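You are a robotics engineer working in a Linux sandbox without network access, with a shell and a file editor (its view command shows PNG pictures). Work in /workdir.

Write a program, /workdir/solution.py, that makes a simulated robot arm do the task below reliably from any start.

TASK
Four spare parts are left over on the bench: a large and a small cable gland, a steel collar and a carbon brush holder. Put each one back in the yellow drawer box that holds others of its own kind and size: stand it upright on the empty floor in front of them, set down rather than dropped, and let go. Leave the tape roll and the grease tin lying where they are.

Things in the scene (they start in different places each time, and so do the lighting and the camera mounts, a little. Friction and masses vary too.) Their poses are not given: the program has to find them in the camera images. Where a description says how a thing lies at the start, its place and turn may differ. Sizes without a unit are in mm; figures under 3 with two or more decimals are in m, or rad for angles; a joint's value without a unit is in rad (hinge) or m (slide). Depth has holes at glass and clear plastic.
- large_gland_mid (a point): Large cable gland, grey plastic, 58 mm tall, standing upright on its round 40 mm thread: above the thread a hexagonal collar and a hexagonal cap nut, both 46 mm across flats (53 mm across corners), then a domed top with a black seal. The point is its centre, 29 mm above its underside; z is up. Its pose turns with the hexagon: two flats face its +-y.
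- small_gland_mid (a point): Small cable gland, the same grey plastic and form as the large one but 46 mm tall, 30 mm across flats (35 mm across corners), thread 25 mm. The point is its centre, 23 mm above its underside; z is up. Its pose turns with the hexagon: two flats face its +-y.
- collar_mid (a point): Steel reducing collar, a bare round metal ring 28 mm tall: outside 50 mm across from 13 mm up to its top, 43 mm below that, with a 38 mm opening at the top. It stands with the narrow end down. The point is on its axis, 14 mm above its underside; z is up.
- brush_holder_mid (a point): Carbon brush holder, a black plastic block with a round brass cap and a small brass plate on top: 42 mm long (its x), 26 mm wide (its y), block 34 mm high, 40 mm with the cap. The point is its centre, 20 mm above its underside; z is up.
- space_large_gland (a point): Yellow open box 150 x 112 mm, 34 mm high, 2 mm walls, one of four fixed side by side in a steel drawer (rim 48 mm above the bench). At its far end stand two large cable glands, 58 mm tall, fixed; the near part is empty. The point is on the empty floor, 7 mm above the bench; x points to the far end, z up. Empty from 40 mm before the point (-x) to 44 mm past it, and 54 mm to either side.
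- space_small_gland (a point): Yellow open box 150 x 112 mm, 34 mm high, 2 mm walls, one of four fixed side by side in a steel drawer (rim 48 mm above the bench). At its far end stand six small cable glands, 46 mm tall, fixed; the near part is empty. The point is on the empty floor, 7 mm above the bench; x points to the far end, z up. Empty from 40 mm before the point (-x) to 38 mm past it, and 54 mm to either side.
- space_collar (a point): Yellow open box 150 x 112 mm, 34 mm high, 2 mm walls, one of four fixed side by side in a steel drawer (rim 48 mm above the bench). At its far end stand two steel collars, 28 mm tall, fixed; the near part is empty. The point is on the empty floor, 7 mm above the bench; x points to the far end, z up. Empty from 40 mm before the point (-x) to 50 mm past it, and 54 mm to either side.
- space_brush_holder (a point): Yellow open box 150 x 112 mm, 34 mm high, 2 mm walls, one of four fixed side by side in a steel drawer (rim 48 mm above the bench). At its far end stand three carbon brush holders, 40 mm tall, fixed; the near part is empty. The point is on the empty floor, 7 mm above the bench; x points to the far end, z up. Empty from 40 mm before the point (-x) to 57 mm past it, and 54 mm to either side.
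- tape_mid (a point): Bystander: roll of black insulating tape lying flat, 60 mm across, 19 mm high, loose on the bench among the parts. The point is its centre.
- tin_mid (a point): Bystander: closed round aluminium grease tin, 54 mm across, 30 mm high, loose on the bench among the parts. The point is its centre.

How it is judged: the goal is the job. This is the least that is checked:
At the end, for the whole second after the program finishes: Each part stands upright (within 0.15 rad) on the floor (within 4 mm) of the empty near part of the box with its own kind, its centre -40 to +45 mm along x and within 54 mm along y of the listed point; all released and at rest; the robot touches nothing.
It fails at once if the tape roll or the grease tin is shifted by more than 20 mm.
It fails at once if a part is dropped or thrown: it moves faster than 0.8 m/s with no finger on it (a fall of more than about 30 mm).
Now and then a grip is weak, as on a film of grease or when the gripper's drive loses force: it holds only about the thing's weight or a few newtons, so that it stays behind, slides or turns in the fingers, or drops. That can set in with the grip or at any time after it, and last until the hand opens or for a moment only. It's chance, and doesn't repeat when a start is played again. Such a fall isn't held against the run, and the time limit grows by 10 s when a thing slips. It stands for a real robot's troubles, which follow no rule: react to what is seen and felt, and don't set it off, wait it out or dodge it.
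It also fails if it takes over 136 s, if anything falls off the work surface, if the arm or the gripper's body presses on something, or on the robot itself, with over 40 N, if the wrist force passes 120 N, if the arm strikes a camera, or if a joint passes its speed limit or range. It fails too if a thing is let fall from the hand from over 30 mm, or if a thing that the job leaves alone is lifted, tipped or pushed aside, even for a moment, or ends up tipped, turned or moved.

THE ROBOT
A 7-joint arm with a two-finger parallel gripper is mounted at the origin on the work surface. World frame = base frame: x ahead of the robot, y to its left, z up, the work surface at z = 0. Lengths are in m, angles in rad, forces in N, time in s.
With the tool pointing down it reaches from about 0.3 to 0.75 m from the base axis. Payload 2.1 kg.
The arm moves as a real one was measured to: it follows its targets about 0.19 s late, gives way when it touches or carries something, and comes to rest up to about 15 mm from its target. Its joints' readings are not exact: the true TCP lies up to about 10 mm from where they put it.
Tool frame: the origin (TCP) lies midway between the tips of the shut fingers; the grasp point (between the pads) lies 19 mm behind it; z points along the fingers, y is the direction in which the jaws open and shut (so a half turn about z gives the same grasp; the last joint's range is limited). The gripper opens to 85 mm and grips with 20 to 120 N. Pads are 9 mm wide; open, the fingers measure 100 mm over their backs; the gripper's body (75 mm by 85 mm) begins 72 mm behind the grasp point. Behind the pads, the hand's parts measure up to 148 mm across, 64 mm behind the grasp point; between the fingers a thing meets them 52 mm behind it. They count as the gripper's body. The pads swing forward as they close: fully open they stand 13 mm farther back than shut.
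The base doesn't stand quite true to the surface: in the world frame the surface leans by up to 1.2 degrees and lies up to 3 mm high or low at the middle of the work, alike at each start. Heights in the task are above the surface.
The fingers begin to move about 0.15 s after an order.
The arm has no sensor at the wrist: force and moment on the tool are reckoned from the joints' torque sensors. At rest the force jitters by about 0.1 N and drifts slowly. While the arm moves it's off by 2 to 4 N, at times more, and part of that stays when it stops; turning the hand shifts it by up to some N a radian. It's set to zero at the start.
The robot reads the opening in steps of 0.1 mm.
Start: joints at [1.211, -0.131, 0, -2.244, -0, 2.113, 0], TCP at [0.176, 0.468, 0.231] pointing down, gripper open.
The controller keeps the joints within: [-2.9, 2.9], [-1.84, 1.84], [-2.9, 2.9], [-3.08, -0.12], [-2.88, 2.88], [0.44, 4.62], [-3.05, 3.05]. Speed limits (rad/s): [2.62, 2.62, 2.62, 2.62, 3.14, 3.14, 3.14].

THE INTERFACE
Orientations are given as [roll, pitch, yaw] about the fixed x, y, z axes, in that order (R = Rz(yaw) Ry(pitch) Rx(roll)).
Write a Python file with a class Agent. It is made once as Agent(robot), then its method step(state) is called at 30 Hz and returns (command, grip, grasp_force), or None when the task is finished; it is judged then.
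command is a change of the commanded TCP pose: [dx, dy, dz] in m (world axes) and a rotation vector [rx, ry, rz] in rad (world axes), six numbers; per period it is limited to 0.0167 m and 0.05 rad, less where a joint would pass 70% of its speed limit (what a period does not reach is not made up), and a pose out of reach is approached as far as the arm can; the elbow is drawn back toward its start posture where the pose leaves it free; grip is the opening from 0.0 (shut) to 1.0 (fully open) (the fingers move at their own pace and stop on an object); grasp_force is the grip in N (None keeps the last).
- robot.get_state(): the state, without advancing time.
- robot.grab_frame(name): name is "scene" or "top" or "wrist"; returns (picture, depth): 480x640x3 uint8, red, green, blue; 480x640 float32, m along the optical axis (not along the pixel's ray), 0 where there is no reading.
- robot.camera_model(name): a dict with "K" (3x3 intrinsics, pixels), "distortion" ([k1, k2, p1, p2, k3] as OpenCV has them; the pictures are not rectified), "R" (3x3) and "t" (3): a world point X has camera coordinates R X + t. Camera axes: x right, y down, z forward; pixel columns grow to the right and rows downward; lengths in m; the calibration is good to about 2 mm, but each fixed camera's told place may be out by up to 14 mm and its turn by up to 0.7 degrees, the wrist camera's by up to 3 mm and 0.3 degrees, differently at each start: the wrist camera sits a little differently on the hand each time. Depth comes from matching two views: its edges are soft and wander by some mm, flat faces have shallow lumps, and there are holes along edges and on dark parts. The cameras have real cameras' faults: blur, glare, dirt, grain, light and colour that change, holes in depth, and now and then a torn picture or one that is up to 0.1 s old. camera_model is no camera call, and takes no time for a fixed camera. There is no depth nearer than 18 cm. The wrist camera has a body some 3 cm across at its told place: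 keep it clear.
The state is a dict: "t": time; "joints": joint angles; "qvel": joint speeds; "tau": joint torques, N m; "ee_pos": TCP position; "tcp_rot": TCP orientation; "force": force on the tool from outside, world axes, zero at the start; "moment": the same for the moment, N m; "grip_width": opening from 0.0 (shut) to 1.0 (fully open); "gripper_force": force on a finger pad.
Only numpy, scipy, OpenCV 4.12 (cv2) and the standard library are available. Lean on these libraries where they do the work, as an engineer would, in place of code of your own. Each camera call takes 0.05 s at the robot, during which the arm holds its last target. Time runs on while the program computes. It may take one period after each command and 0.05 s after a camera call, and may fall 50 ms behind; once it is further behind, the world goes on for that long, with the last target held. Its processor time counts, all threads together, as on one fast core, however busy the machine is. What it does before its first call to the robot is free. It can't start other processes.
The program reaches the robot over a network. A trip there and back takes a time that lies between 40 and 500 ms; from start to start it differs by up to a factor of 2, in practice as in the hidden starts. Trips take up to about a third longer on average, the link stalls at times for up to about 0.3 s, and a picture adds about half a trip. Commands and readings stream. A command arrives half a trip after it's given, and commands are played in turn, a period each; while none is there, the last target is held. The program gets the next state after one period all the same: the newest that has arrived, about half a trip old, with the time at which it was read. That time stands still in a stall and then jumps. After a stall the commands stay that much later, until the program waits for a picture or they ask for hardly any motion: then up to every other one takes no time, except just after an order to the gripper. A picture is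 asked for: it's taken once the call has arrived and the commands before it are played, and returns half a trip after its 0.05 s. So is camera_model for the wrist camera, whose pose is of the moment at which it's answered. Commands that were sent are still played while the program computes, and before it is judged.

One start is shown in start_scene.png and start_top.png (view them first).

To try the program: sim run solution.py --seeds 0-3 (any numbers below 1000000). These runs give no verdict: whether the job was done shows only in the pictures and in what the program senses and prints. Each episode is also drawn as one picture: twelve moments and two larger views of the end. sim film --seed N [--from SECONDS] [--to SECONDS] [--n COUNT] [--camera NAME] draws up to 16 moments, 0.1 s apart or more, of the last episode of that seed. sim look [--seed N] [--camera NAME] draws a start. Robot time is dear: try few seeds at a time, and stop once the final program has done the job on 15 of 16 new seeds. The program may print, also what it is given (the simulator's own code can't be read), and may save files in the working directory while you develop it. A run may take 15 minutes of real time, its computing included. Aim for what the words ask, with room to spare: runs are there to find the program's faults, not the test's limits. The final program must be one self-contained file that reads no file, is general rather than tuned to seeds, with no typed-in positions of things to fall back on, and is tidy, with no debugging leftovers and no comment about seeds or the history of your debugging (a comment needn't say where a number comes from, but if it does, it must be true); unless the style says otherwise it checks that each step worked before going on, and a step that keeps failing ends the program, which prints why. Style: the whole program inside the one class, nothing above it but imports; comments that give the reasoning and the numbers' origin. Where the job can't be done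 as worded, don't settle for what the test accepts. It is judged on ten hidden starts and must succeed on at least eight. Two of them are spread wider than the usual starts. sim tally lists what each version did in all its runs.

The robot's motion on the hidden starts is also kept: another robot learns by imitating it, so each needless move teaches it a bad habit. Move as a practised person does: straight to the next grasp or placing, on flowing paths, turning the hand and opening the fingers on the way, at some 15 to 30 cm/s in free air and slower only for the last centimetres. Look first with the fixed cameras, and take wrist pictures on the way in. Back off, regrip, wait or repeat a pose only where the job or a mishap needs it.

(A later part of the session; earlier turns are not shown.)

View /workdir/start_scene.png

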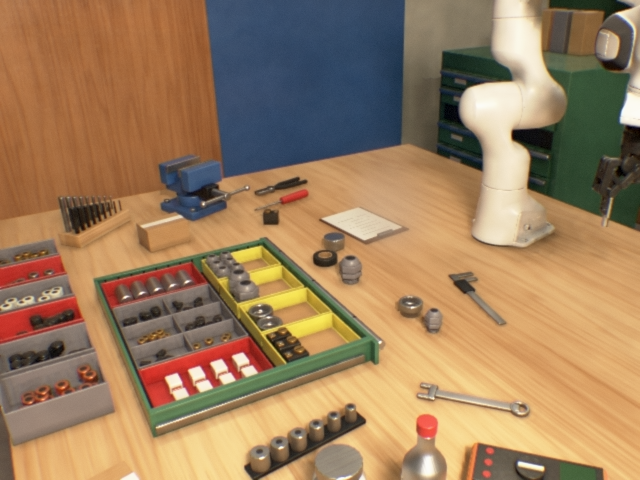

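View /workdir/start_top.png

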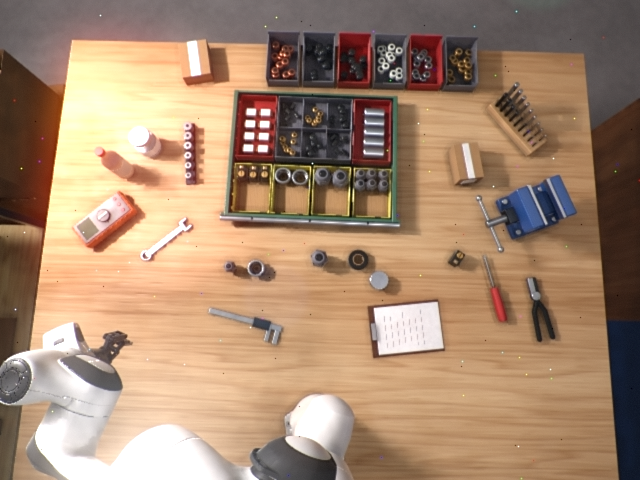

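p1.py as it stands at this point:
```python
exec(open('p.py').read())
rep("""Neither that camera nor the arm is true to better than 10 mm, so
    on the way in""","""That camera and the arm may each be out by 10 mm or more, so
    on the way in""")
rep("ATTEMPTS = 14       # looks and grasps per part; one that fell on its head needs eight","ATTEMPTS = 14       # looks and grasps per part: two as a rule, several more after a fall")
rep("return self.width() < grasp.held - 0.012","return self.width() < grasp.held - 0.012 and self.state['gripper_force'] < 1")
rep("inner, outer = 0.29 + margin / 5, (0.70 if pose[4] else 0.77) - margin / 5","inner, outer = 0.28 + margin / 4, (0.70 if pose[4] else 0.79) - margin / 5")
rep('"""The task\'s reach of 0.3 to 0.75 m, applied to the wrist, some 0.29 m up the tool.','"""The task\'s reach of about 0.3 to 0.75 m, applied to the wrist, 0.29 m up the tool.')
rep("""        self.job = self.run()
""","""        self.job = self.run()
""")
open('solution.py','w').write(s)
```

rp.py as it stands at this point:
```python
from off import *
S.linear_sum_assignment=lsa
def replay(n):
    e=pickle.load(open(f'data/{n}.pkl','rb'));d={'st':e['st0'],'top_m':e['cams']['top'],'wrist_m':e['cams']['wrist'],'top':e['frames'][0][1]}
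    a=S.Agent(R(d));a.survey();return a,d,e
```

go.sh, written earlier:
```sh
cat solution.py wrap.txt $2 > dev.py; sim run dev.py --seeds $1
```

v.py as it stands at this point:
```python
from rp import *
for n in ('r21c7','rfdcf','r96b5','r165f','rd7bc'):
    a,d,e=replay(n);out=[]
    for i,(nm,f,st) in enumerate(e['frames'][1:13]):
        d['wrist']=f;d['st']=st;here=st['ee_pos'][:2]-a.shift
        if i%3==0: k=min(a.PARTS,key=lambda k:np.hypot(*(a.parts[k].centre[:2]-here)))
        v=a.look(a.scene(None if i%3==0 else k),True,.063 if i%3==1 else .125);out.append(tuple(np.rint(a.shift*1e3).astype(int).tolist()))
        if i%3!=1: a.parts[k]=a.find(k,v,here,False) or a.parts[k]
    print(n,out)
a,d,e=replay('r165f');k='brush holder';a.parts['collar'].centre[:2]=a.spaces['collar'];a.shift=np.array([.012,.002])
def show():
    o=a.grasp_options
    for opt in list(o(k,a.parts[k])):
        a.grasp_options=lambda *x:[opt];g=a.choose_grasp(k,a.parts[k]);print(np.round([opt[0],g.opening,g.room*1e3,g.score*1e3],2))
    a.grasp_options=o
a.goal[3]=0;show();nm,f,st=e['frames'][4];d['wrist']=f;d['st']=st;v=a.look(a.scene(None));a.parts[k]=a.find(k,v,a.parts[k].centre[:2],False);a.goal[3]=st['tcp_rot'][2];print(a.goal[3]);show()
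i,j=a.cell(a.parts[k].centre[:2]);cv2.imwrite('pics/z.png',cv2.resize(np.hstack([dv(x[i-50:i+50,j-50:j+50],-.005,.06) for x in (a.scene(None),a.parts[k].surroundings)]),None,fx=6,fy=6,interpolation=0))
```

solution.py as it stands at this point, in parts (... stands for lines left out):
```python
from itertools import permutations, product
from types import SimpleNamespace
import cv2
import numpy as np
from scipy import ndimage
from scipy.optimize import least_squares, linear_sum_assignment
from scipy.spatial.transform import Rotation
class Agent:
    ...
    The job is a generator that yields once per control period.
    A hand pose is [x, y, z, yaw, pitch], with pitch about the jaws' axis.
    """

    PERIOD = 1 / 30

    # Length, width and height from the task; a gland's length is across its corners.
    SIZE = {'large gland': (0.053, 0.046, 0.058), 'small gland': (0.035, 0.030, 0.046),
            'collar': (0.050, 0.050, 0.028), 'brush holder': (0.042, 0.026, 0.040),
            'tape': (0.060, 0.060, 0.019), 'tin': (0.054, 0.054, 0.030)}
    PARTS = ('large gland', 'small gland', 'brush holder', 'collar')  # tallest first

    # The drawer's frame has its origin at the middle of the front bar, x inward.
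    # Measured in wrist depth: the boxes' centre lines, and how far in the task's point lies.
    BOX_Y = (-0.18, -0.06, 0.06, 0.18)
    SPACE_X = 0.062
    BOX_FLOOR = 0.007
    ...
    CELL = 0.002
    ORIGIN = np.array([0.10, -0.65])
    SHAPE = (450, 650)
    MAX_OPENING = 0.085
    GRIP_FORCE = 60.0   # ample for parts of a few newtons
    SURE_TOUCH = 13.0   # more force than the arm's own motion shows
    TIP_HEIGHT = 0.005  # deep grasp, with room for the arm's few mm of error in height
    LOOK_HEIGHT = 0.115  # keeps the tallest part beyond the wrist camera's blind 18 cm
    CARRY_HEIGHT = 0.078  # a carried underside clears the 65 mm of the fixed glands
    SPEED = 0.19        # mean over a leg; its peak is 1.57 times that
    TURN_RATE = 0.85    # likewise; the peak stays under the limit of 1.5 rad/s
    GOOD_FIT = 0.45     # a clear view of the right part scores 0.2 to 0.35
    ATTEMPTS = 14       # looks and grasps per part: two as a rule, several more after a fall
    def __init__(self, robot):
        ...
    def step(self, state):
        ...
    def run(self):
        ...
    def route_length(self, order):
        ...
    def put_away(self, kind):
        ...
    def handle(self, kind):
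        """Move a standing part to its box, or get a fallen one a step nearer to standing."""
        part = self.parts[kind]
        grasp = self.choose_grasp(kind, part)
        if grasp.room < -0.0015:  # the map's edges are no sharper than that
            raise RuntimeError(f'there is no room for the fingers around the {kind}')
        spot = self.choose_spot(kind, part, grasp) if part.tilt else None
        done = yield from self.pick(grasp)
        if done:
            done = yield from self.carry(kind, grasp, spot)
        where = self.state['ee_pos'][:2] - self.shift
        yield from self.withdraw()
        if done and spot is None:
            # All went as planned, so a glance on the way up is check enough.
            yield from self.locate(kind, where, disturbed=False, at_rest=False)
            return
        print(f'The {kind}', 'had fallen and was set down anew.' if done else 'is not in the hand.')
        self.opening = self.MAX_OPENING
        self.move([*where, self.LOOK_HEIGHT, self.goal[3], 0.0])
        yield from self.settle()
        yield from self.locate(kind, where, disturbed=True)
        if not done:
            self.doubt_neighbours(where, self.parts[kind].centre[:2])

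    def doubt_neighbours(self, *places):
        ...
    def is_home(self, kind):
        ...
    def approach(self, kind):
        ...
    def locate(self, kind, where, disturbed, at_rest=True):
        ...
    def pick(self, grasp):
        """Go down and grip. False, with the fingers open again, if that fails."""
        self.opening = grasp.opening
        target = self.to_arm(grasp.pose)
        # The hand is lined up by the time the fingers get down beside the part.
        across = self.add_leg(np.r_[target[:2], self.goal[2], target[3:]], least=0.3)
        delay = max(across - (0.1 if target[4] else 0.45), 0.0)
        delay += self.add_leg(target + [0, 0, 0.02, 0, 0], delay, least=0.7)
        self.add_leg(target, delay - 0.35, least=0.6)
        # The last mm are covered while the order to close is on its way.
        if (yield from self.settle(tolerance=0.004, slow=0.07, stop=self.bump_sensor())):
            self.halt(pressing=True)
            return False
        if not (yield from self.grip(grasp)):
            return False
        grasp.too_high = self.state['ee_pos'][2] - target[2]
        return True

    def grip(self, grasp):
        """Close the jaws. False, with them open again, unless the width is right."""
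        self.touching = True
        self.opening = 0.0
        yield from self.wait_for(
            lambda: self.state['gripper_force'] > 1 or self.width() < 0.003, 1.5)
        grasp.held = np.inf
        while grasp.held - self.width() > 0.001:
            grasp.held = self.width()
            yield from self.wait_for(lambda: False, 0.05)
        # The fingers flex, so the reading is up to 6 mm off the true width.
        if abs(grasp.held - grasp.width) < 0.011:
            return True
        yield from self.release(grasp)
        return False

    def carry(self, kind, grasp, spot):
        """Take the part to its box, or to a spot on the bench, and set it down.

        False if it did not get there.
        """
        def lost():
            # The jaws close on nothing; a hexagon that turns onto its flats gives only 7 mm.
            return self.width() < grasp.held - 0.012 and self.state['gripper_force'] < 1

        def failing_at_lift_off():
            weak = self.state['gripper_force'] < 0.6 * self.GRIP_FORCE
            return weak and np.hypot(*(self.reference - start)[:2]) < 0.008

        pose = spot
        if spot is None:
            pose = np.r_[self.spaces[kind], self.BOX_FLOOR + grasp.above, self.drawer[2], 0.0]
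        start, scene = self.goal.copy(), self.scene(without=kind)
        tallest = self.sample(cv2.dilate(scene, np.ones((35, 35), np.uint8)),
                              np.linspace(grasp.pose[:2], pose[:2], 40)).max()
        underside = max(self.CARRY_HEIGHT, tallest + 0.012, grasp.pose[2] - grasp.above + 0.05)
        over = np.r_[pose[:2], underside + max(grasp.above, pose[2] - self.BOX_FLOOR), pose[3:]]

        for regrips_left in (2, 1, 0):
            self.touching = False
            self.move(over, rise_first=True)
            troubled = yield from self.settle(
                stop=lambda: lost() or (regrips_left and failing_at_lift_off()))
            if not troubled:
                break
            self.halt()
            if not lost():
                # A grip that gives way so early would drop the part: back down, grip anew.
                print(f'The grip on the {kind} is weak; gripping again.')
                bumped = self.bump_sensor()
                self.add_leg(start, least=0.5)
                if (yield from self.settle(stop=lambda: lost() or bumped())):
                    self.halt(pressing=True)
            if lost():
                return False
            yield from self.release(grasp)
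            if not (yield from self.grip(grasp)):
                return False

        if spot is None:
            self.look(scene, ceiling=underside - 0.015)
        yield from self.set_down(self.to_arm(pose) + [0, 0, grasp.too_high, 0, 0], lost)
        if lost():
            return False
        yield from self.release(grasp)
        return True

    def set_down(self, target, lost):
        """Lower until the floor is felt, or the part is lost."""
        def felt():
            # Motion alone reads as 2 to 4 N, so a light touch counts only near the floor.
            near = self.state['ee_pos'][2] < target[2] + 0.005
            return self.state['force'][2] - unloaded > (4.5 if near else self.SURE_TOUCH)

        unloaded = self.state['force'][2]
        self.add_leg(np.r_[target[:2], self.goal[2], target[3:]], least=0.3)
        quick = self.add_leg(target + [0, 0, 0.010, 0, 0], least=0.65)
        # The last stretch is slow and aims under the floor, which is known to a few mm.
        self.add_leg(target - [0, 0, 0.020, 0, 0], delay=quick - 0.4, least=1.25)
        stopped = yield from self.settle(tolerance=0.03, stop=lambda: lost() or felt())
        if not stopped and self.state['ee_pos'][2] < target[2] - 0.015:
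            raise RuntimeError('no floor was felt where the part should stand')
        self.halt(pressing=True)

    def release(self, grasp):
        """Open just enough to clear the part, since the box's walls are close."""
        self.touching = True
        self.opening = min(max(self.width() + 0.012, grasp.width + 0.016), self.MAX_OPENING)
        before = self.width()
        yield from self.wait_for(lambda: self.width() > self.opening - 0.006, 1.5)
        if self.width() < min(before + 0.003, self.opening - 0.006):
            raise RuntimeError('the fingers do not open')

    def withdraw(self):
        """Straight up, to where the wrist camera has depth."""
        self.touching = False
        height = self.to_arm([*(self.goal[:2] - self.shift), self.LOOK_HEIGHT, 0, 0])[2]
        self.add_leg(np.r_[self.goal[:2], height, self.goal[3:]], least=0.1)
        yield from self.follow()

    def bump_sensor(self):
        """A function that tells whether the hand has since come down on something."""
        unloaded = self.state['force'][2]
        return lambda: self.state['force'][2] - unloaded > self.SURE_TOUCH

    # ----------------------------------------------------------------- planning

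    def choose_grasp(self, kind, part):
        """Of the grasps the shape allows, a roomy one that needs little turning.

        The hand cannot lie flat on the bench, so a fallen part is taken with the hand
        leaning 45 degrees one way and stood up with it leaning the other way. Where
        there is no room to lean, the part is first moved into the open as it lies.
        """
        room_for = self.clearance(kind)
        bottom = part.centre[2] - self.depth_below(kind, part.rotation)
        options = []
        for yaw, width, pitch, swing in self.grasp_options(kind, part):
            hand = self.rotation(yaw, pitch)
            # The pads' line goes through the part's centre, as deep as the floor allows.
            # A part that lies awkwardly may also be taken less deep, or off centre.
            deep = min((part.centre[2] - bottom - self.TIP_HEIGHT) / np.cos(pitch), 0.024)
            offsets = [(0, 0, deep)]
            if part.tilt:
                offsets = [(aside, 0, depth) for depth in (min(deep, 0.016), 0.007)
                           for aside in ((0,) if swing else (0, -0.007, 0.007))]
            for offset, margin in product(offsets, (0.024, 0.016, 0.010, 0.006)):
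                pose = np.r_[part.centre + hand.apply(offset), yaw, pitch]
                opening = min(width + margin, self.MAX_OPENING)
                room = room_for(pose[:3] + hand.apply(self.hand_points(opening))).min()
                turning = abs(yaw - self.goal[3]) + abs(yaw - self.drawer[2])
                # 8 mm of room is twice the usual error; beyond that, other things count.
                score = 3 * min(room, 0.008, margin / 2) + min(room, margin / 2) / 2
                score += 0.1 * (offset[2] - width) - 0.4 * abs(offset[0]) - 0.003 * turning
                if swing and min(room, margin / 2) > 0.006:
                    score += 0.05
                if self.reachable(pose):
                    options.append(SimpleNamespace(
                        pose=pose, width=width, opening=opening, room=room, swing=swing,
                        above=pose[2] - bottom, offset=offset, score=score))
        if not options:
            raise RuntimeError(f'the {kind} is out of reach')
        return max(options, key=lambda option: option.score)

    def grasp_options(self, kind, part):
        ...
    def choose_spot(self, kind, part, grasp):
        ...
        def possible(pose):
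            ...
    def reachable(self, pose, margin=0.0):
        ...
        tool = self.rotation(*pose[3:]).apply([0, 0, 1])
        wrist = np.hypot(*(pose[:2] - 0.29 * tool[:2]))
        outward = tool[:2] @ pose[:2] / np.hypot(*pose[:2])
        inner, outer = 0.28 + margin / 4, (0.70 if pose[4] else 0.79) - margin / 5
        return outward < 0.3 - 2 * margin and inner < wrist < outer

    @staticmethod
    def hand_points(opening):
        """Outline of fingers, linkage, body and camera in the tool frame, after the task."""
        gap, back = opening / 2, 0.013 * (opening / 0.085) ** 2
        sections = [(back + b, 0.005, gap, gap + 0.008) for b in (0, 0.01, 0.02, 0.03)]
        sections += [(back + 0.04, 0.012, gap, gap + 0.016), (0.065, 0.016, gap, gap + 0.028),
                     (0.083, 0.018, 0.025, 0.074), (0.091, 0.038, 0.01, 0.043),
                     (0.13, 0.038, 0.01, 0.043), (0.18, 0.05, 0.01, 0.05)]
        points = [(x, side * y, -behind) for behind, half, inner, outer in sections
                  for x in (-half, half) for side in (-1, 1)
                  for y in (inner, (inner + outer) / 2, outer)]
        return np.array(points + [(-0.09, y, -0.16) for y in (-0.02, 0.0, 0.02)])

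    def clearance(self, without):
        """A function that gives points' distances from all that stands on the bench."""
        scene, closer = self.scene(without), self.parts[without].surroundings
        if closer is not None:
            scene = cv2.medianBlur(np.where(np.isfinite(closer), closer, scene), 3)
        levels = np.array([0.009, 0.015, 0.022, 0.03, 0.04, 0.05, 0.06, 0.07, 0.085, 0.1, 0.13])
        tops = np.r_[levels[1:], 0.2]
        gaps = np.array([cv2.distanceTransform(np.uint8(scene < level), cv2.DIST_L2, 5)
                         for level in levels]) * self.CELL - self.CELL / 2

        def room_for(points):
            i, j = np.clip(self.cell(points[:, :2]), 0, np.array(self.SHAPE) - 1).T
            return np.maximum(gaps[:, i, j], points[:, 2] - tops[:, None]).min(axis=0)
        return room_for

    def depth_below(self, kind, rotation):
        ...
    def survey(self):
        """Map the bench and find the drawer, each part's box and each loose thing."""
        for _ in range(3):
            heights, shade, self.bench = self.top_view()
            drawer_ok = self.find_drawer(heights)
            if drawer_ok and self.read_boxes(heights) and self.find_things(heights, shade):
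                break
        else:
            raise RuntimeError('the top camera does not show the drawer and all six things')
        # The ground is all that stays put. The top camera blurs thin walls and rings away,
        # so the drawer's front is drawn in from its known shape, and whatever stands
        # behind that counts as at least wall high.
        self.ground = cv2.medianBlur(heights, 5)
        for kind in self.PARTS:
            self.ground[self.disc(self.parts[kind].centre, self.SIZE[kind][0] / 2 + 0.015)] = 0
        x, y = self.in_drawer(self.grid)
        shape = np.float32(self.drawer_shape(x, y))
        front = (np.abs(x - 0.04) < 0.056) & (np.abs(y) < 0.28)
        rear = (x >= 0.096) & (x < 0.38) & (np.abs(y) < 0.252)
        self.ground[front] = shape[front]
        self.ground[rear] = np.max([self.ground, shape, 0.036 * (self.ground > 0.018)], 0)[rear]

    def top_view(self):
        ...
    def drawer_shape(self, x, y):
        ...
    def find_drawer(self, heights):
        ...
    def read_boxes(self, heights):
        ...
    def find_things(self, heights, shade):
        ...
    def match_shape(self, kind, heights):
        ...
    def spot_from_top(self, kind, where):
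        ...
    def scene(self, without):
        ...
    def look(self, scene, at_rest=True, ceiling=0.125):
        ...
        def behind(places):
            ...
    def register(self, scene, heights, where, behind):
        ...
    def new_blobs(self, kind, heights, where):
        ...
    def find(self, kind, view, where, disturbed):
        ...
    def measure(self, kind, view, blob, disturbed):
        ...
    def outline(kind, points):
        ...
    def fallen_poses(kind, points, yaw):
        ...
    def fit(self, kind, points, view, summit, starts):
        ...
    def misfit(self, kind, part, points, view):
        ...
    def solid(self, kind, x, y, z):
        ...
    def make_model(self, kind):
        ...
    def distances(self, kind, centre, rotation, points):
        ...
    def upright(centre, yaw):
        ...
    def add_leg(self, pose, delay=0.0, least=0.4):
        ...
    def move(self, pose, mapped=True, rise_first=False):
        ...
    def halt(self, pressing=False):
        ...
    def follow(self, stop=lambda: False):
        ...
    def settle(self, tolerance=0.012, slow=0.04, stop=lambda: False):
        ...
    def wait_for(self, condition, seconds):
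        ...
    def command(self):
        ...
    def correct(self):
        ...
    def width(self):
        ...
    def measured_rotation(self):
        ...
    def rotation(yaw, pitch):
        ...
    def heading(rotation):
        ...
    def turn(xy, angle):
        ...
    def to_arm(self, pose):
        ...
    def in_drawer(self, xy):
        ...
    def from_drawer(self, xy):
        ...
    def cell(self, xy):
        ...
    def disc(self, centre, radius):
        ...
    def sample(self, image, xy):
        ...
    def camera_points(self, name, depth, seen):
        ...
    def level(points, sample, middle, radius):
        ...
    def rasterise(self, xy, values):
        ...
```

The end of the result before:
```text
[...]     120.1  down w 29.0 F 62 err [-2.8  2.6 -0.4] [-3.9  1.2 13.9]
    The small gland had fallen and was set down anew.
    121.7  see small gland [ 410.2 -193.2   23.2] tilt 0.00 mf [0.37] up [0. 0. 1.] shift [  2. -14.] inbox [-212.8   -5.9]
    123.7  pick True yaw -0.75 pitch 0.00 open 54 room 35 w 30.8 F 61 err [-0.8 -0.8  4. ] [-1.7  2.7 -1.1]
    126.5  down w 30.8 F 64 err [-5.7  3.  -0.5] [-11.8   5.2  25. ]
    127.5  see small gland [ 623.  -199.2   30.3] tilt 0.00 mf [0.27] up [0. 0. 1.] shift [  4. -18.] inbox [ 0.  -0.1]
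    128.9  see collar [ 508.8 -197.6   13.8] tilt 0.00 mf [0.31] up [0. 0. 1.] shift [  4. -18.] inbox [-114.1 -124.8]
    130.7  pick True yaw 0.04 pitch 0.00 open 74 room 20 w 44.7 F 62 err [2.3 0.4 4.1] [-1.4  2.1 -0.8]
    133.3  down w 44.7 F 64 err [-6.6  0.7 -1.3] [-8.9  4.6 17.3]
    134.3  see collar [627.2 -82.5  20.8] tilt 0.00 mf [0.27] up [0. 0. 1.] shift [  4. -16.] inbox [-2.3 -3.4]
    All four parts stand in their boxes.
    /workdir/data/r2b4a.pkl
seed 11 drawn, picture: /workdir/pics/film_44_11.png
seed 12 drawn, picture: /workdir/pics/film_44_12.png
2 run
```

```bash
cd /workdir; python3 - <<'E'
import pickle,numpy as np
e=pickle.load(open('data/r2b4a.pkl','rb'));last=-9
for st,p,b,o,t in e['log']:
    F=np.linalg.norm(st['force'])
    if F>45 and st['t']-last>.05: last=st['t'];print('%.2f'%last,st['force'].round(),round(o*1e3),round(st['grip_width']*85,1),round(st['gripper_force']),t)
print([round(f[2]['t'],1) for f in e['frames']])
E
sim film --seed 12 --from 88 --to 106 --n 16 --camera wrist; cp pics/part_*_12.png pics/a.png; sim film --seed 12 --from 37 --to 64 --n 16 --camera wrist; ls -t pics | head -3
```

View /workdir/pics/a.png

```text
43.67 [ 20.   4. -41.] 0 43.3 63 False
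43.74 [ 26.   6. -45.] 0 43.2 62 False
43.81 [ 36.   8. -43.] 0 43.0 62 False
43.88 [ 41.  11. -41.] 0 42.6 61 False
43.94 [ 47.  13. -42.] 0 42.3 61 False
44.01 [ 47.  16. -39.] 0 42.0 61 False
44.08 [ 46.  19. -34.] 0 41.6 59 False
44.14 [ 36.  19. -26.] 0 40.0 57 False
44.24 [ 67.  75. -79.] 0 18.0 54 False
44.31 [ 73.  19. -77.] 0 5.4 76 False
44.38 [ 55.  16. -30.] 85 5.4 81 False
44.44 [ 70.  16. -45.] 85 5.4 82 False
44.51 [ 71.  17. -42.] 85 5.4 83 False
44.58 [ 71.  17. -41.] 85 5.4 83 False
44.64 [ 64.  17. -34.] 85 10.1 33 False
44.71 [ 48.  15. -30.] 85 19.8 20 False
[0.2, 2.4, 6.4, 7.7, 15.2, 24.4, 28.2, 30.3, 32.0, 36.3, 37.2, 40.8, 45.8, 50.8, 55.6, 58.2, 63.5, 72.2, 76.3, 81.0, 82.9, 85.1, 89.4, 90.5, 93.9, 96.2, 100.0, 102.8, 107.4, 109.9, 115.0, 121.7, 125.6, 127.5, 128.9, 132.3]
picture: /workdir/pics/part_1_12.png
picture: /workdir/pics/part_2_12.png
part_2_12.png
a.png
part_1_12.png
```

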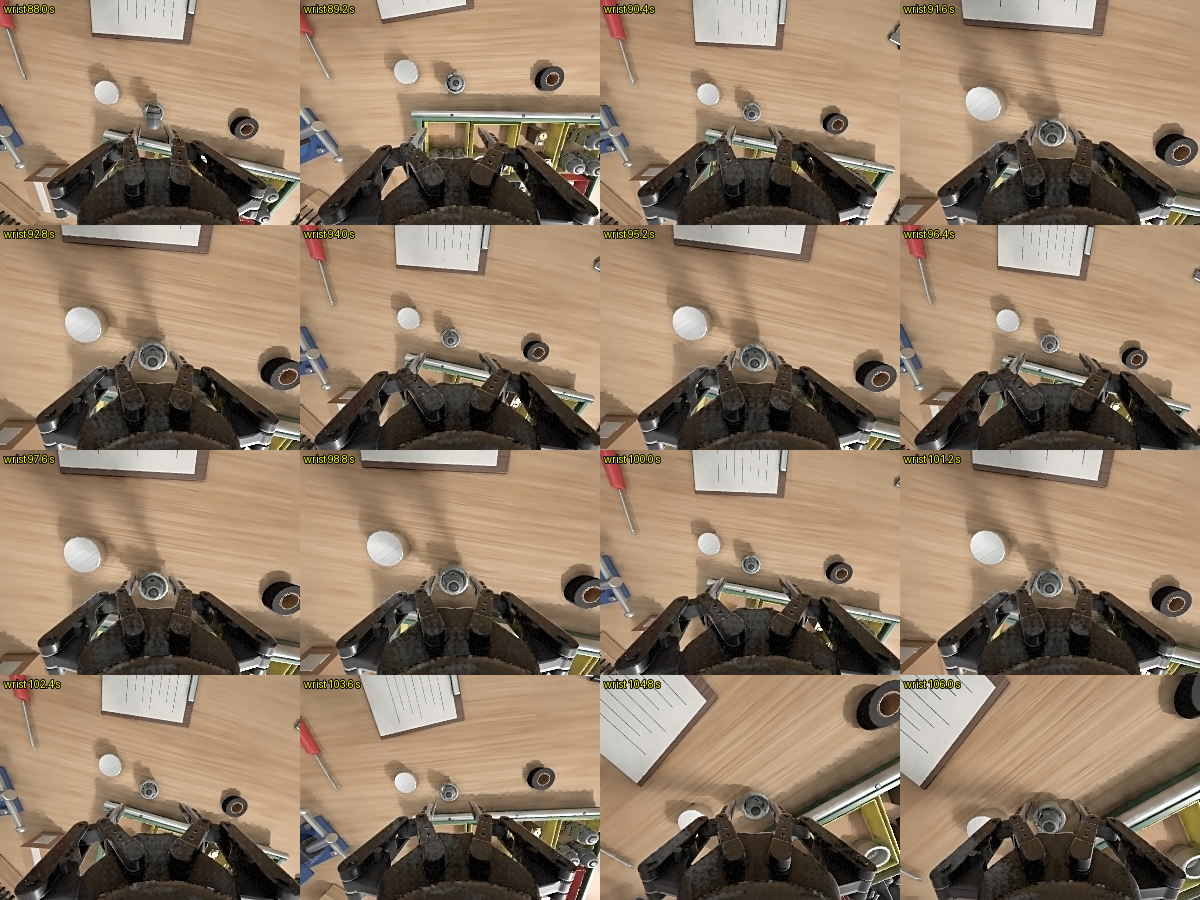

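```bash
cd /workdir; cat > p1.py <<'E'
exec(open('p.py').read())
rep('''        yield from self.wait_for(
            lambda: self.state['gripper_force'] > 1 or self.width() < 0.003, 1.5)
''','''        before = self.width()
        yield from self.wait_for(lambda: self.width() < before - 0.001, 1.2)
''')
rep('''        if abs(grasp.held - grasp.width) < 0.011:
''','''        if abs(grasp.held - grasp.width) < 0.011 and self.state['gripper_force'] > 1:
''')
rep("unless the width is right","unless they meet the right width")
rep('''        grasp.held = np.inf
        while grasp.held - self.width() > 0.001:
            grasp.held = self.width()
            yield from self.wait_for(lambda: False, 0.05)
''','''        while before - self.width() > 0.001:
            before = self.width()
            yield from self.wait_for(lambda: False, 0.05)
        grasp.held = self.width()
''')
rep('''        def failing_at_lift_off():
            weak = self.state['gripper_force'] < 0.6 * self.GRIP_FORCE
            return weak and np.hypot(*(self.reference - start)[:2]) < 0.008
''','''        def failing_at_lift_off():
            weak = self.state['gripper_force'] < 0.6 * self.GRIP_FORCE
            return weak and np.hypot(*(self.reference - start)[:2]) < 0.008

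        def snagged():
            # No part weighs anything like this: a wall has been gripped along with it.
            return unloaded - self.state['force'][2] > 1.5 * self.SURE_TOUCH
''')
between("        for regrips_left in","        if spot is None:\n            self.look",'''        unloaded = self.state['force'][2]
        for regrips_left in (2, 1, 0):
            self.touching = False
            self.move(over, rise_first=True)
            troubled = yield from self.settle(
                stop=lambda: lost() or snagged() or (regrips_left and failing_at_lift_off()))
            if not troubled:
                break
            stuck = snagged()
            self.halt()
            if not lost():
                # A grip that gives way so early would drop the part, so it goes back down.
                print(f'The {kind} is', 'caught on something.' if stuck else 'weakly gripped.')
                self.add_leg(start, least=0.5)
                if (yield from self.settle(stop=lambda: lost() or self.bumped(unloaded))):
                    self.halt(pressing=True)
            if lost():
                return False
            yield from self.release(grasp)
            if stuck or not (yield from self.grip(grasp)):
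                return False

''')
rep("        unloaded = self.state['force'][2]\n        for regrips_left","        unloaded = grasp.unloaded\n        for regrips_left")
rep("        if (yield from self.settle(tolerance=0.004, slow=0.07, stop=self.bump_sensor())):",
"        if (yield from self.settle(0.004, slow=0.07, stop=lambda: self.bumped(grasp.unloaded))):")
rep("        target = self.to_arm(grasp.pose)\n","        target = self.to_arm(grasp.pose)\n        grasp.unloaded = self.state['force'][2]\n")
between("    def bump_sensor","    # ----------------------------------------------------------------- planning",'''    def bumped(self, unloaded):
        """Whether the hand has come down on something since it read this upward force."""
        return self.state['force'][2] - unloaded > self.SURE_TOUCH

''')
rep('''                           for aside in ((0,) if swing else (0, -0.007, 0.007))]
''','''                           for aside in ((0,) if swing else (0, -0.007, 0.007))]
            elif part.disturbed and kind != 'collar':
                offsets += [(0, 0, 0.003), (0, 0, -0.007)]
''')
rep('''            # A part that lies awkwardly may also be taken less deep, or off centre.''','''            # A part that fell into a tight place may also be taken less deep, or off centre.''')
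rep('''                room = room_for(pose[:3] + hand.apply(self.hand_points(opening))).min()
''','''                room = room_for(pose[:3] + hand.apply(self.hand_points(opening))).min()
                # Nothing else may get between a pad and the part as the jaws close.
                swept = np.r_[tuple(self.hand_points(gap)[:48] for gap in (width, width + 0.008))]
                room = min(room, room_for(pose[:3] + hand.apply(swept)).min() + 0.002)
''')
between("        gaps = np.array([cv2.distanceTransform","        def room_for",'''        gaps = np.array([cv2.distanceTransform(np.uint8(scene < level), cv2.DIST_L2, 5)
                         - cv2.distanceTransform(np.uint8(scene >= level), cv2.DIST_L2, 5)
                         for level in levels])
        gaps = (gaps - np.sign(gaps) / 2) * self.CELL  # from cell edges; negative inside

''')
rep("if grasp.room < -0.0015:  # the map's edges are no sharper than that","if grasp.room < -0.002:  # the map's edges are no sharper than that")
# name the pads instead of slicing
rep('''                swept = np.r_[tuple(self.hand_points(gap)[:48] for gap in (width, width + 0.008))]
                room = min(room, room_for(pose[:3] + hand.apply(swept)).min() + 0.002)
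''','''                pads = self.hand_points(width + 0.004, pads_only=True)
                room = min(room, room_for(pose[:3] + hand.apply(pads)).min() + 0.002)
''')
rep("def hand_points(opening):","def hand_points(opening, pads_only=False):")
between("        sections += [(back + 0.04","        points = [(x, side",'''        rest = [(back + 0.04, 0.012, gap, gap + 0.016), (0.065, 0.016, gap, gap + 0.028),
                (0.083, 0.018, 0.025, 0.074), (0.091, 0.038, 0.01, 0.043),
                (0.13, 0.038, 0.01, 0.043), (0.18, 0.05, 0.01, 0.05)]
        camera = [(-0.09, y, -0.16) for y in (-0.02, 0.0, 0.02)]
        if not pads_only:
            sections += rest
''')
rep("return np.array(points + [(-0.09, y, -0.16) for y in (-0.02, 0.0, 0.02)])","return np.array(points if pads_only else points + camera)")
rep('''        sections = [(back + b''','''        # A section: how far behind the TCP, half its thickness, its inner and outer y.
        sections = [(back + b''')
open('solution.py','w').write(s)
E
python3 p1.py; awk 'length>100' solution.py; cat > v.py <<'E'
from rp import *
a,d,e=replay('r2b4a');ims=[]
for nm,f,st in e['frames'][1:]:
    t=round(st['t'],1)
    k={2.4:'large gland',32.0:'brush holder',37.2:'brush holder',40.8:'brush holder',45.8:'brush holder',55.6:'brush holder',63.5:'brush holder',72.2:'brush holder',85.1:'small gland',90.5:'small gland',96.2:'small gland'}.get(t)
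    if not k: continue
    if t>30: a.parts['large gland'].centre[:]=[.6407,.1624,.036]
    if t>83: a.parts['brush holder'].centre[:]=[.633,.0395,.027]
    d['wrist']=f;d['st']=st;v=a.look(a.scene(k));p=a.find(k,v,st['ee_pos'][:2]-a.shift,t not in (2.4,32.0,85.1));a.parts[k]=p;a.goal[3]=st['tcp_rot'][2]
    t0=time.process_time();g=a.choose_grasp(k,p);print(t,k,p.rotation.apply([0,0,1]),g.pose[2:]*[1e3,1,1],'open %.0f room %.1f'%(g.opening*1e3,g.room*1e3),np.array(g.offset)*1e3,'%.3fs'%(time.process_time()-t0))
    if t in (37.2,40.8,45.8,55.6,72.2,90.5):
        o=cv2.resize(dv(v.heights,-.005,.06)[(i:=a.cell(p.centre[:2]))[0]-40:i[0]+40,i[1]-40:i[1]+40],None,fx=6,fy=6,interpolation=0)
        for q in g.pose[:3]+a.rotation(*g.pose[3:]).apply(a.hand_points(g.opening,True)):
            c=((q[:2]-a.ORIGIN)/a.CELL-i+40.5)*6;cv2.circle(o,(int(c[1]),int(c[0])),2,(255,255,255),-1)
        ims.append(o)
cv2.imwrite('pics/z.png',np.vstack([np.hstack(ims[:3]),np.hstack(ims[3:])]))
E
OMP_NUM_THREADS=1 OPENBLAS_NUM_THREADS=1 python3 v.py
```

View /workdir/pics/z.png

```text
2.4 large gland [0. 0. 1.] [5.82 0.34 0.  ] open 70 room 124.0 [ 0.   0.  23.5] 0.046s
32.0 brush holder [0. 0. 1.] [5.5  0.68 0.  ] open 50 room 17.4 [ 0.   0.  14.5] 0.041s
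37.2 brush holder [-0.15  0.99  0.01] [12.41  0.15  0.  ] open 64 room -5.0 [0.   0.   7.66] 0.056s
40.8 brush holder [ 0.23 -0.97 -0.01] [12.91  0.24  0.  ] open 64 room 3.0 [-7.  0.  7.] 0.050s
45.8 brush holder [ 0.67  0.75 -0.01] [12.5  -0.73  0.  ] open 50 room 5.0 [-7.   0.   7.6] 0.049s
55.6 brush holder [-0.04 -0.97 -0.24] [18.96 -1.62  0.  ] open 35 room 1.0 [-7.  0.  7.] 0.056s
63.5 brush holder [ 0.01 -0.01 -1.  ] [19.83 -1.65  0.  ] open 50 room 8.5 [0. 0. 7.] 0.057s
72.2 brush holder [-1.    0.04 -0.01] [ 5.2  -1.62  0.  ] open 64 room 20.2 [0.   0.   7.75] 0.050s
85.1 small gland [0. 0. 1.] [5.75 0.34 0.  ] open 54 room 35.4 [ 0.   0.  17.5] 0.037s
90.5 small gland [0. 0. 1.] [30.37  0.19  0.  ] open 54 room 4.4 [ 0.  0. -7.] 0.050s
96.2 small gland [0. 0. 1.] [30.38  0.15  0.  ] open 54 room 4.5 [ 0.  0. -7.] 0.045s
```

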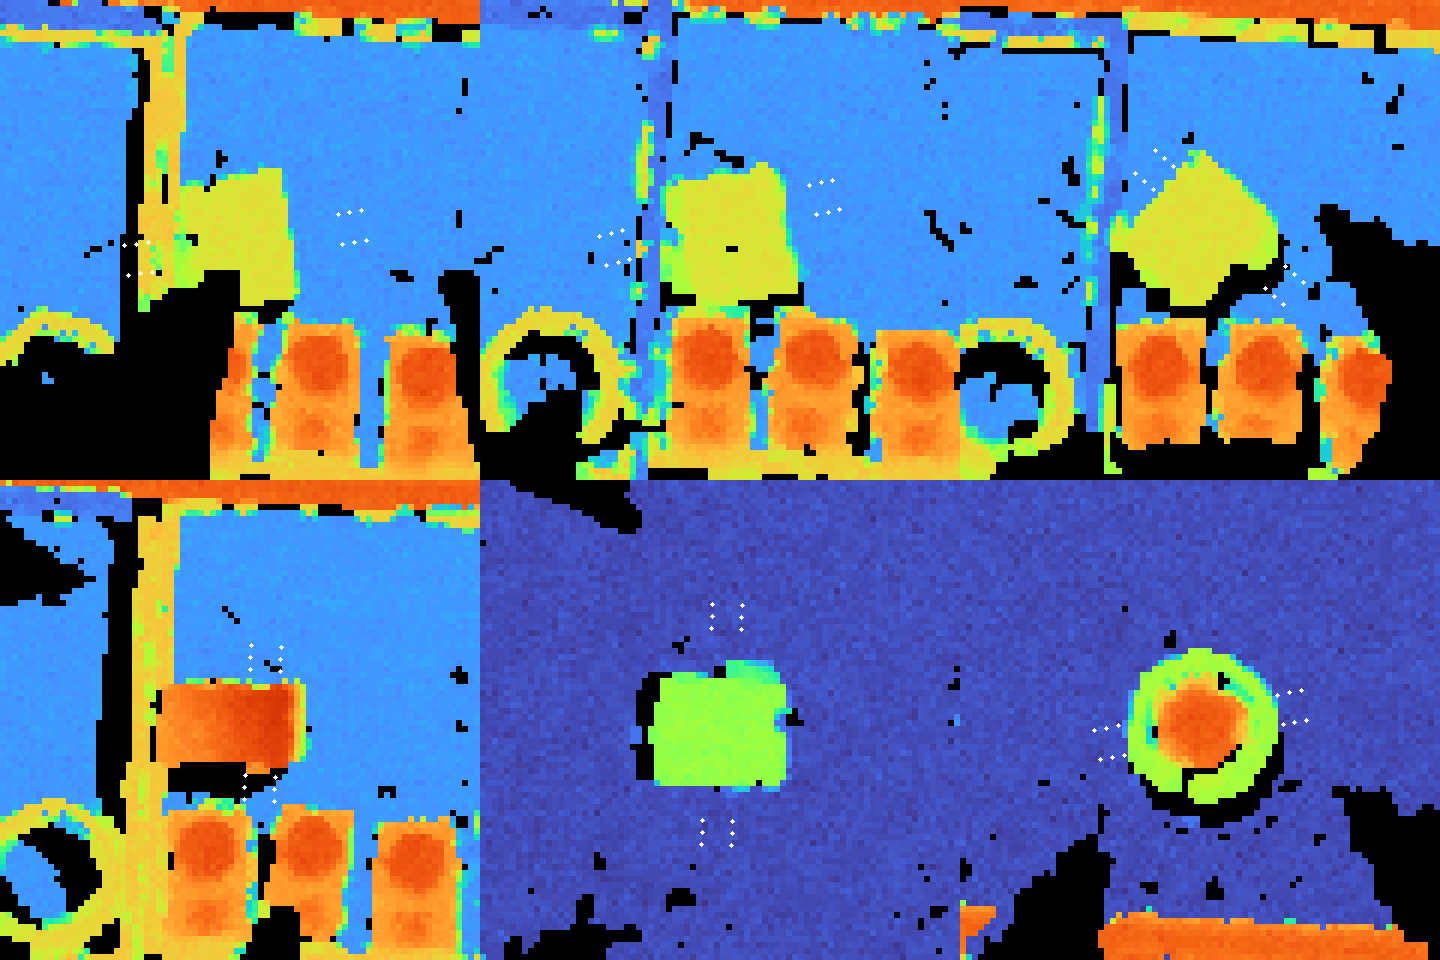

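```bash
cd /workdir; cat > p1.py <<'E'
exec(open('p.py').read())
rep('''            scene = cv2.medianBlur(np.where(np.isfinite(closer), closer, scene), 3)
''','''            # The wrist's view is the sharper one, but it misses thin walls seen edge on.
            scene = cv2.medianBlur(np.where(np.isfinite(closer), closer, scene), 3)
            scene = np.maximum(scene, self.walls)
''')
rep('''        shape = np.float32(self.drawer_shape(x, y))
''','')
rep('''        self.ground[front] = shape[front]
        self.ground[rear] = np.max([self.ground, shape, 0.036 * (self.ground > 0.018)], 0)[rear]
''','''        self.walls = np.float32(self.drawer_shape(x, y) * (front | rear))
        self.ground[front] = 0
        self.ground[rear & (self.ground > 0.018) & (self.ground < 0.036)] = 0.036
        self.ground = np.where(front | rear, np.maximum(self.ground, self.walls), self.ground)
''')
open('solution.py','w').write(s)
E
python3 p1.py; OMP_NUM_THREADS=1 OPENBLAS_NUM_THREADS=1 python3 v.py; sh go.sh 12-13 drop.txt | cut -c1-140
```

```text
2.4 large gland [0. 0. 1.] [5.82 0.34 0.  ] open 70 room 124.0 [ 0.   0.  23.5] 0.051s
32.0 brush holder [0. 0. 1.] [5.5  0.68 0.  ] open 50 room 17.4 [ 0.   0.  14.5] 0.040s
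37.2 brush holder [-0.15  0.99  0.01] [12.41  0.15  0.  ] open 64 room -5.0 [0.   0.   7.66] 0.050s
40.8 brush holder [ 0.23 -0.97 -0.01] [12.91  0.24  0.  ] open 64 room -3.6 [-7.  0.  7.] 0.056s
45.8 brush holder [ 0.67  0.75 -0.01] [12.5  -0.73  0.  ] open 50 room 3.0 [-7.   0.   7.6] 0.049s
55.6 brush holder [-0.04 -0.97 -0.24] [18.96 -1.62  0.  ] open 35 room 1.0 [-7.  0.  7.] 0.054s
63.5 brush holder [ 0.01 -0.01 -1.  ] [19.83 -1.65  0.  ] open 50 room 8.5 [0. 0. 7.] 0.061s
72.2 brush holder [-1.    0.04 -0.01] [ 5.2  -1.62  0.  ] open 64 room 20.2 [0.   0.   7.75] 0.050s
85.1 small gland [0. 0. 1.] [5.75 0.34 0.  ] open 54 room 35.4 [ 0.   0.  17.5] 0.041s
90.5 small gland [0. 0. 1.] [30.37  0.19  0.  ] open 54 room 4.4 [ 0.  0. -7.] 0.046s
96.2 small gland [0. 0. 1.] [30.38  0.15  0.  ] open 54 room 4.5 [ 0.  0. -7.] 0.047s
seed 12: ran (120.99 s, 4.42 s of it while the program computed)
  peaks (forces smoothed over 0.04 s; joint_speed as a share of its limit): {'wrist_N': 18.28, 'joint_speed': 0.69}
  printed:
    2.3  see large gland [404.6 346.2  29.3] tilt 0.00 mf [0.29] up [0. 0. 1.] shift [  4. -10.] inbox [-248.4  172.3]
    4.0  pick True yaw 0.32 pitch 0.00 open 70 room 124 w 50.5 F 63 err [1.2 0.6 0.7] [-2.8  1.3 -1.7]
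    4.0  RIG drop at 4.6
    The large gland is not in the hand.
    6.4  see large gland [462.1 500.1  26.4] tilt 1.57 mf [0.37] up [-0.7 -0.7  0. ] shift [  6. -14.] inbox [-199.6  329.1]
    8.2  see large gland [383.5 569.9  26.5] tilt 1.56 mf [0.38] up [-0.7 -0.7  0. ] shift [ 4. -8.] inbox [-282.   394.5]
    9.3  see large gland [401.8 553.9  26.3] tilt 1.57 mf [0.33] up [-0.7 -0.7  0. ] shift [ 4. -8.] inbox [-262.7  379.6]
    11.5  pick True yaw 0.82 pitch 0.00 open 76 room 91 w 48.7 F 62 err [1.7 0.7 1.3] [-1.2  1.2  0.3]
    15.2  down w 48.7 F 64 err [-6.7 -5.1  1.3] [-2.  -4.9 17.3]
    The large gland had fallen and was set down anew.
    17.1  see large gland [407.5 331.2  26.1] tilt 1.57 mf [0.31] up [-0.6  0.8 -0. ] shift [ 4. -8.] inbox [-244.7  157.5]
    19.8  pick True yaw -0.91 pitch -0.79 open 76 room 119 w 48.7 F 61 err [3.8 1.7 4. ] [ 0.5  0.5 -1. ]
    23.8  down w 48.7 F 62 err [ -0.3   1.5 -10.8] [ 1.6  2.7 -0.8]
    The large gland had fallen and was set down anew.
    26.3  see large gland [411.3 349.1  29.3] tilt 0.00 mf [0.3] up [0. 0. 1.] shift [ 4. -8.] inbox [-241.9  175.5]
    28.3  pick True yaw -0.30 pitch 0.00 open 70 room 117 w 50.9 F 63 err [ 0.7 -0.1  0.5] [-2.4  2.  -0.5]
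    31.5  down w 50.9 F 68 err [-6.6 -2.1 -0.4] [-13.3  -0.4  32.6]
    32.6  see large gland [641.1 159.3  36.3] tilt 0.00 mf [0.25] up [0. 0. 1.] shift [  4. -12.] inbox [-1.9 -1.2]
    34.4  see brush holder [421.6 114.   19.9] tilt 0.00 mf [0.29] up [0. 0. 1.] shift [  6. -14.] inbox [-218.5   61.4]
    36.3  pick True yaw 0.66 pitch 0.00 open 50 room 17 w 23.3 F 61 err [0.8 0.8 3. ] [-1.9  2.6 -1.2]
    36.3  RIG drop at 37.8
    38.5  down w 8.0 F 0 err [ 5.9 -1.5 65. ] [-3.1  1.4  1.5]
    The brush holder is not in the hand.
    39.3  see brush holder [658.2  16.7  20.1] tilt 1.58 mf [0.29] up [-0.6 -0.8 -0. ] shift [  4. -14.] inbox [ 23.1 -22.5]
    40.7  pick False yaw -0.63 pitch 0.00 open 50 room 5 w 50.0 F 30 err [-10.7  -1.3  13.7] [-12.6   7.8  48.9]
    The brush holder is not in the hand.
    42.0  see brush holder [660.9  18.6  20. ] tilt 1.57 mf [0.28] up [-0.6 -0.8 -0. ] shift [  2. -14.] inbox [ 25.7 -20.5]
    43.2  pick False yaw -0.62 pitch 0.00 open 50 room 5 w 50.0 F 15 err [-8.4  0.2 13.2] [-9.1  6.5 26. ]
    The brush holder is not in the hand.
    44.5  see brush holder [659.6  20.8  20.1] tilt 1.56 mf [0.3] up [-0.7 -0.7  0. ] shift [  2. -14.] inbox [ 24.3 -18.4]
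    45.7  pick False yaw -0.73 pitch 0.00 open 56 room 6 w 56.0 F 12 err [-8.8 -1.2 12.8] [-7.4  4.5 21.2]
    The brush holder is not in the hand.
    47.0  see brush holder [658.8  22.2  20.1] tilt 1.57 mf [0.28] up [-0.8 -0.6  0. ] shift [  2. -14.] inbox [ 23.4 -17.1]
    49.2  pick True yaw -0.87 pitch 0.00 open 64 room 5 w 30.7 F 62 err [-1.8  0.3  5.3] [-1.6  2.3  0.2]
    52.0  down w 30.7 F 67 err [-4.2  3.9  0.4] [-12.6   6.1  43.8]
    The brush holder had fallen and was set down anew.
    53.8  see brush holder [457.3 -48.   13.1] tilt 1.57 mf [0.29] up [ 0.1 -1.   0. ] shift [  4. -16.] inbox [-173.8  -98.4]
    57.9  pick True yaw -1.47 pitch 0.78 open 65 room 15 w 38.5 F 61 err [2.5 0.6 6. ] [-0.2  0.6  0.6]
    62.4  down w 38.5 F 61 err [  0.9  -1.2 -10.9] [-0.5  1.9 -0. ]
    The brush holder had fallen and was set down anew.
    64.9  see brush holder [459.1 -69.8  20. ] tilt 0.00 mf [0.34] up [0. 0. 1.] shift [  6. -10.] inbox [-170.8 -120. ]
    68.1  pick True yaw -0.20 pitch 0.00 open 50 room 38 w 23.6 F 60 err [ 0.8 -2.2  0.5] [0.3 1.3 0.2]
    71.5  down w 23.6 F 61 err [-5.6  0.2 -1.1] [-7.3  1.7  9.1]
    72.9  see brush holder [634.6  39.2  26.9] tilt 0.00 mf [0.29] up [0. 0. 1.] shift [  4. -14.] inbox [-1.7 -1.4]
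    75.0  see small gland [ 404.2 -168.1   23.3] tilt 0.00 mf [0.26] up [0. 0. 1.] shift [  4. -14.] inbox [-220.2   18.8]
    76.9  pick True yaw 0.38 pitch 0.00 open 54 room 34 w 30.8 F 61 err [ 1.4 -1.9  4.3] [-2.5  1.6  0.3]
    76.9  RIG drop at 77.6
    The small gland is not in the hand.
    79.4  see small gland [ 525.1 -115.5   16.7] tilt 1.59 mf [0.28] up [-0.5 -0.8 -0. ] shift [  4. -18.] inbox [-102.5   78. ]
    80.4  see small gland [ 525.3 -115.4   16.7] tilt 1.58 mf [0.31] up [-0.5 -0.8 -0. ] shift [  4. -18.] inbox [-102.2   78.2]
    82.7  pick True yaw -0.58 pitch 0.00 open 62 room 7 w 40.0 F 56 err [ 1.5 -1.2  5.5] [-1.6  1.9 -0.3]
    85.0  down w 39.9 F 61 err [-4.8  3.1  0.9] [-6.7  3.  22.3]
    The small gland had fallen and was set down anew.
    86.7  see small gland [448.7 -74.1  16.8] tilt 1.59 mf [0.25] up [-0.6 -0.8 -0. ] shift [  2. -18.] inbox [-181.   115.1]
    89.1  pick True yaw -0.60 pitch 0.00 open 70 room 44 w 42.6 F 63 err [0.1 0.8 5.1] [-1.6  0.7  0. ]
    91.5  down w 42.6 F 63 err [-2.7  1.5 -0.1] [-4.7  1.3  5.9]
    The small gland had fallen and was set down anew.
    93.1  see small gland [460.6 -75.1  16.8] tilt 1.57 mf [0.28] up [ 0. -1. -0.] shift [  2. -18.] inbox [-169.1  114.7]
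    97.3  pick True yaw -1.53 pitch 0.79 open 56 room 13 w 26.1 F 54 err [4.5 2.  6.1] [-1.7  1.2  1.2]
    101.9  down w 26.1 F 54 err [-1.5 -2.  -5.2] [-1.4 -0.7 -0.1]
    The small gland had fallen and was set down anew.
    104.8  see small gland [462.6 -97.7  23.2] tilt 0.00 mf [0.23] up [0. 0. 1.] shift [  6. -10.] inbox [-165.8   92.4]
    106.7  pick True yaw -1.68 pitch 0.00 open 54 room 25 w 30.4 F 60 err [0.5 0.7 5.1] [-0.6  1.  -1.6]
    111.1  down w 30.4 F 61 err [-5.9  3.6  0.9] [-5.6  2.2 12.4]
    112.2  see small gland [ 622.7 -197.5   30.4] tilt 0.00 mf [0.27] up [0. 0. 1.] shift [  4. -18.] inbox [-0.4  1.6]
    113.6  see collar [ 485.6 -177.2   13.7] tilt 0.00 mf [0.3] up [0. 0. 1.] shift [  4. -16.] inbox [-138.5 -105.8]
    115.6  pick True yaw 0.02 pitch 0.00 open 74 room 30 w 45.8 F 62 err [1.5 0.4 5. ] [-3.   2.5 -0.7]
    118.2  down w 45.8 F 63 err [-6.8  1.3 -1. ] [-4.4  2.   7.8]
    119.3  see collar [628.1 -81.8  20.6] tilt 0.00 mf [0.28] up [0. 0. 1.] shift [  4. -16.] inbox [-1.5 -2.6]
    All four parts stand in their boxes.
    /workdir/data/rf035.pkl
seed 13: ran (51.01 s, 1.74 s of it while the program computed)
  peaks (forces smoothed over 0.04 s; joint_speed as a share of its limit): {'wrist_N': 12.24, 'joint_speed': 0.67}
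  printed:
    2.7  see large gland [398.4 198.7  29.5] tilt 0.00 mf [0.3] up [0. 0. 1.] shift [-4. -8.] inbox [-228.9  222.5]
    4.3  pick True yaw -0.34 pitch 0.00 open 70 room 39 w 50.9 F 63 err [ 1.4 -0.8  1.6] [ 3.9  1.5 -0.6]
    4.3  RIG drop at 5.4
    The large gland is not in the hand.
    7.2  see large gland [411.2 259.1  26.6] tilt 1.57 mf [0.39] up [0.9 0.5 0. ] shift [ -6. -12.] inbox [-219.   283.5]
    9.1  see large gland [346.9 368.8  26.6] tilt 1.56 mf [0.32] up [0.8 0.5 0. ] shift [ -6. -12.] inbox [-288.6  390. ]
    10.2  see large gland [332.7 391.7  26.6] tilt 1.56 mf [0.29] up [0.8 0.5 0. ] shift [ -6. -10.] inbox [-303.9  412.2]
    13.0  pick True yaw 0.56 pitch 0.78 open 76 room 32 w 49.2 F 63 err [ 1.8  3.5 -0.8] [3.1 4.2 0.2]
    17.4  down w 49.2 F 64 err [-1.6 -6.   4.6] [0.3 4.4 9.1]
    The large gland had fallen and was set down anew.
    19.5  see large gland [349.1 328.4  29.5] tilt 0.00 mf [0.28] up [0. 0. 1.] shift [-8. -8.] inbox [-284.5  349.6]
    21.4  pick True yaw -0.22 pitch 0.00 open 70 room 57 w 50.5 F 63 err [1.2 1.  2. ] [2.7 2.7 0.4]
    26.1  down w 50.5 F 65 err [-2.7  2.  -1.5] [-1.5  3.1 11.9]
    27.1  see large gland [620.  -29.2  36.5] tilt 0.00 mf [0.27] up [0. 0. 1.] shift [ -8. -12.] inbox [3.3 5.5]
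    28.5  see collar [ 474.3 -129.7   13.8] tilt 0.00 mf [0.29] up [0. 0. 1.] shift [ -6. -12.] inbox [-137.5 -221.9]
    30.4  pick True yaw 0.08 pitch 0.00 open 74 room 38 w 45.9 F 62 err [ 1.2 -1.5  4.7] [ 2.7  2.5 -0.5]
    30.4  RIG drop at 31.8
    32.5  down w 31.8 F 0 err [ 2.4  1.9 65.7] [2.8 2.4 0.6]
    The collar is not in the hand.
    33.2  see collar [636.7 109.5  20.9] tilt 0.00 mf [0.28] up [0. 0. 1.] shift [ -8. -12.] inbox [13.3 24.8]
    34.8  see brush holder [455.5  27.4  20.2] tilt 0.00 mf [0.3] up [0. 0. 1.] shift [ -6. -12.] inbox [-163.7  174.1]
    36.7  pick True yaw 0.19 pitch 0.00 open 66 room 47 w 39.2 F 63 err [ 1.1 -1.4  5.5] [ 1.3  2.1 -0.9]
    36.7  RIG drop at 37.8
    The brush holder is not in the hand.
    39.3  see brush holder [ 610.1 -124.    27.2] tilt 0.00 mf [0.28] up [0. 0. 1.] shift [ -8. -14.] inbox [-2.  30.4]
    41.1  see small gland [ 396.  -194.4   23.6] tilt 0.00 mf [0.25] up [0. 0. 1.] shift [ -6. -12.] inbox [-212.5 -410.3]
    43.0  pick True yaw -0.29 pitch 0.00 open 54 room 71 w 30.8 F 62 err [-0.1 -0.8  5.4] [ 3.9  2.  -0.3]
    The small gland is weakly gripped.
    48.4  down w 30.9 F 66 err [-5.6 -3.6 -0.6] [-7.3 -0.6 37.1]
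    49.4  see small gland [631.2 200.9  30.5] tilt 0.00 mf [0.25] up [0. 0. 1.] shift [-8. -8.] inbox [ 3.5 -4.2]
    All four parts stand in their boxes.
    /workdir/data/r7496.pkl
seed 12 drawn, picture: /workdir/pics/film_46_12.png
seed 13 drawn, picture: /workdir/pics/film_46_13.png
2 run
```

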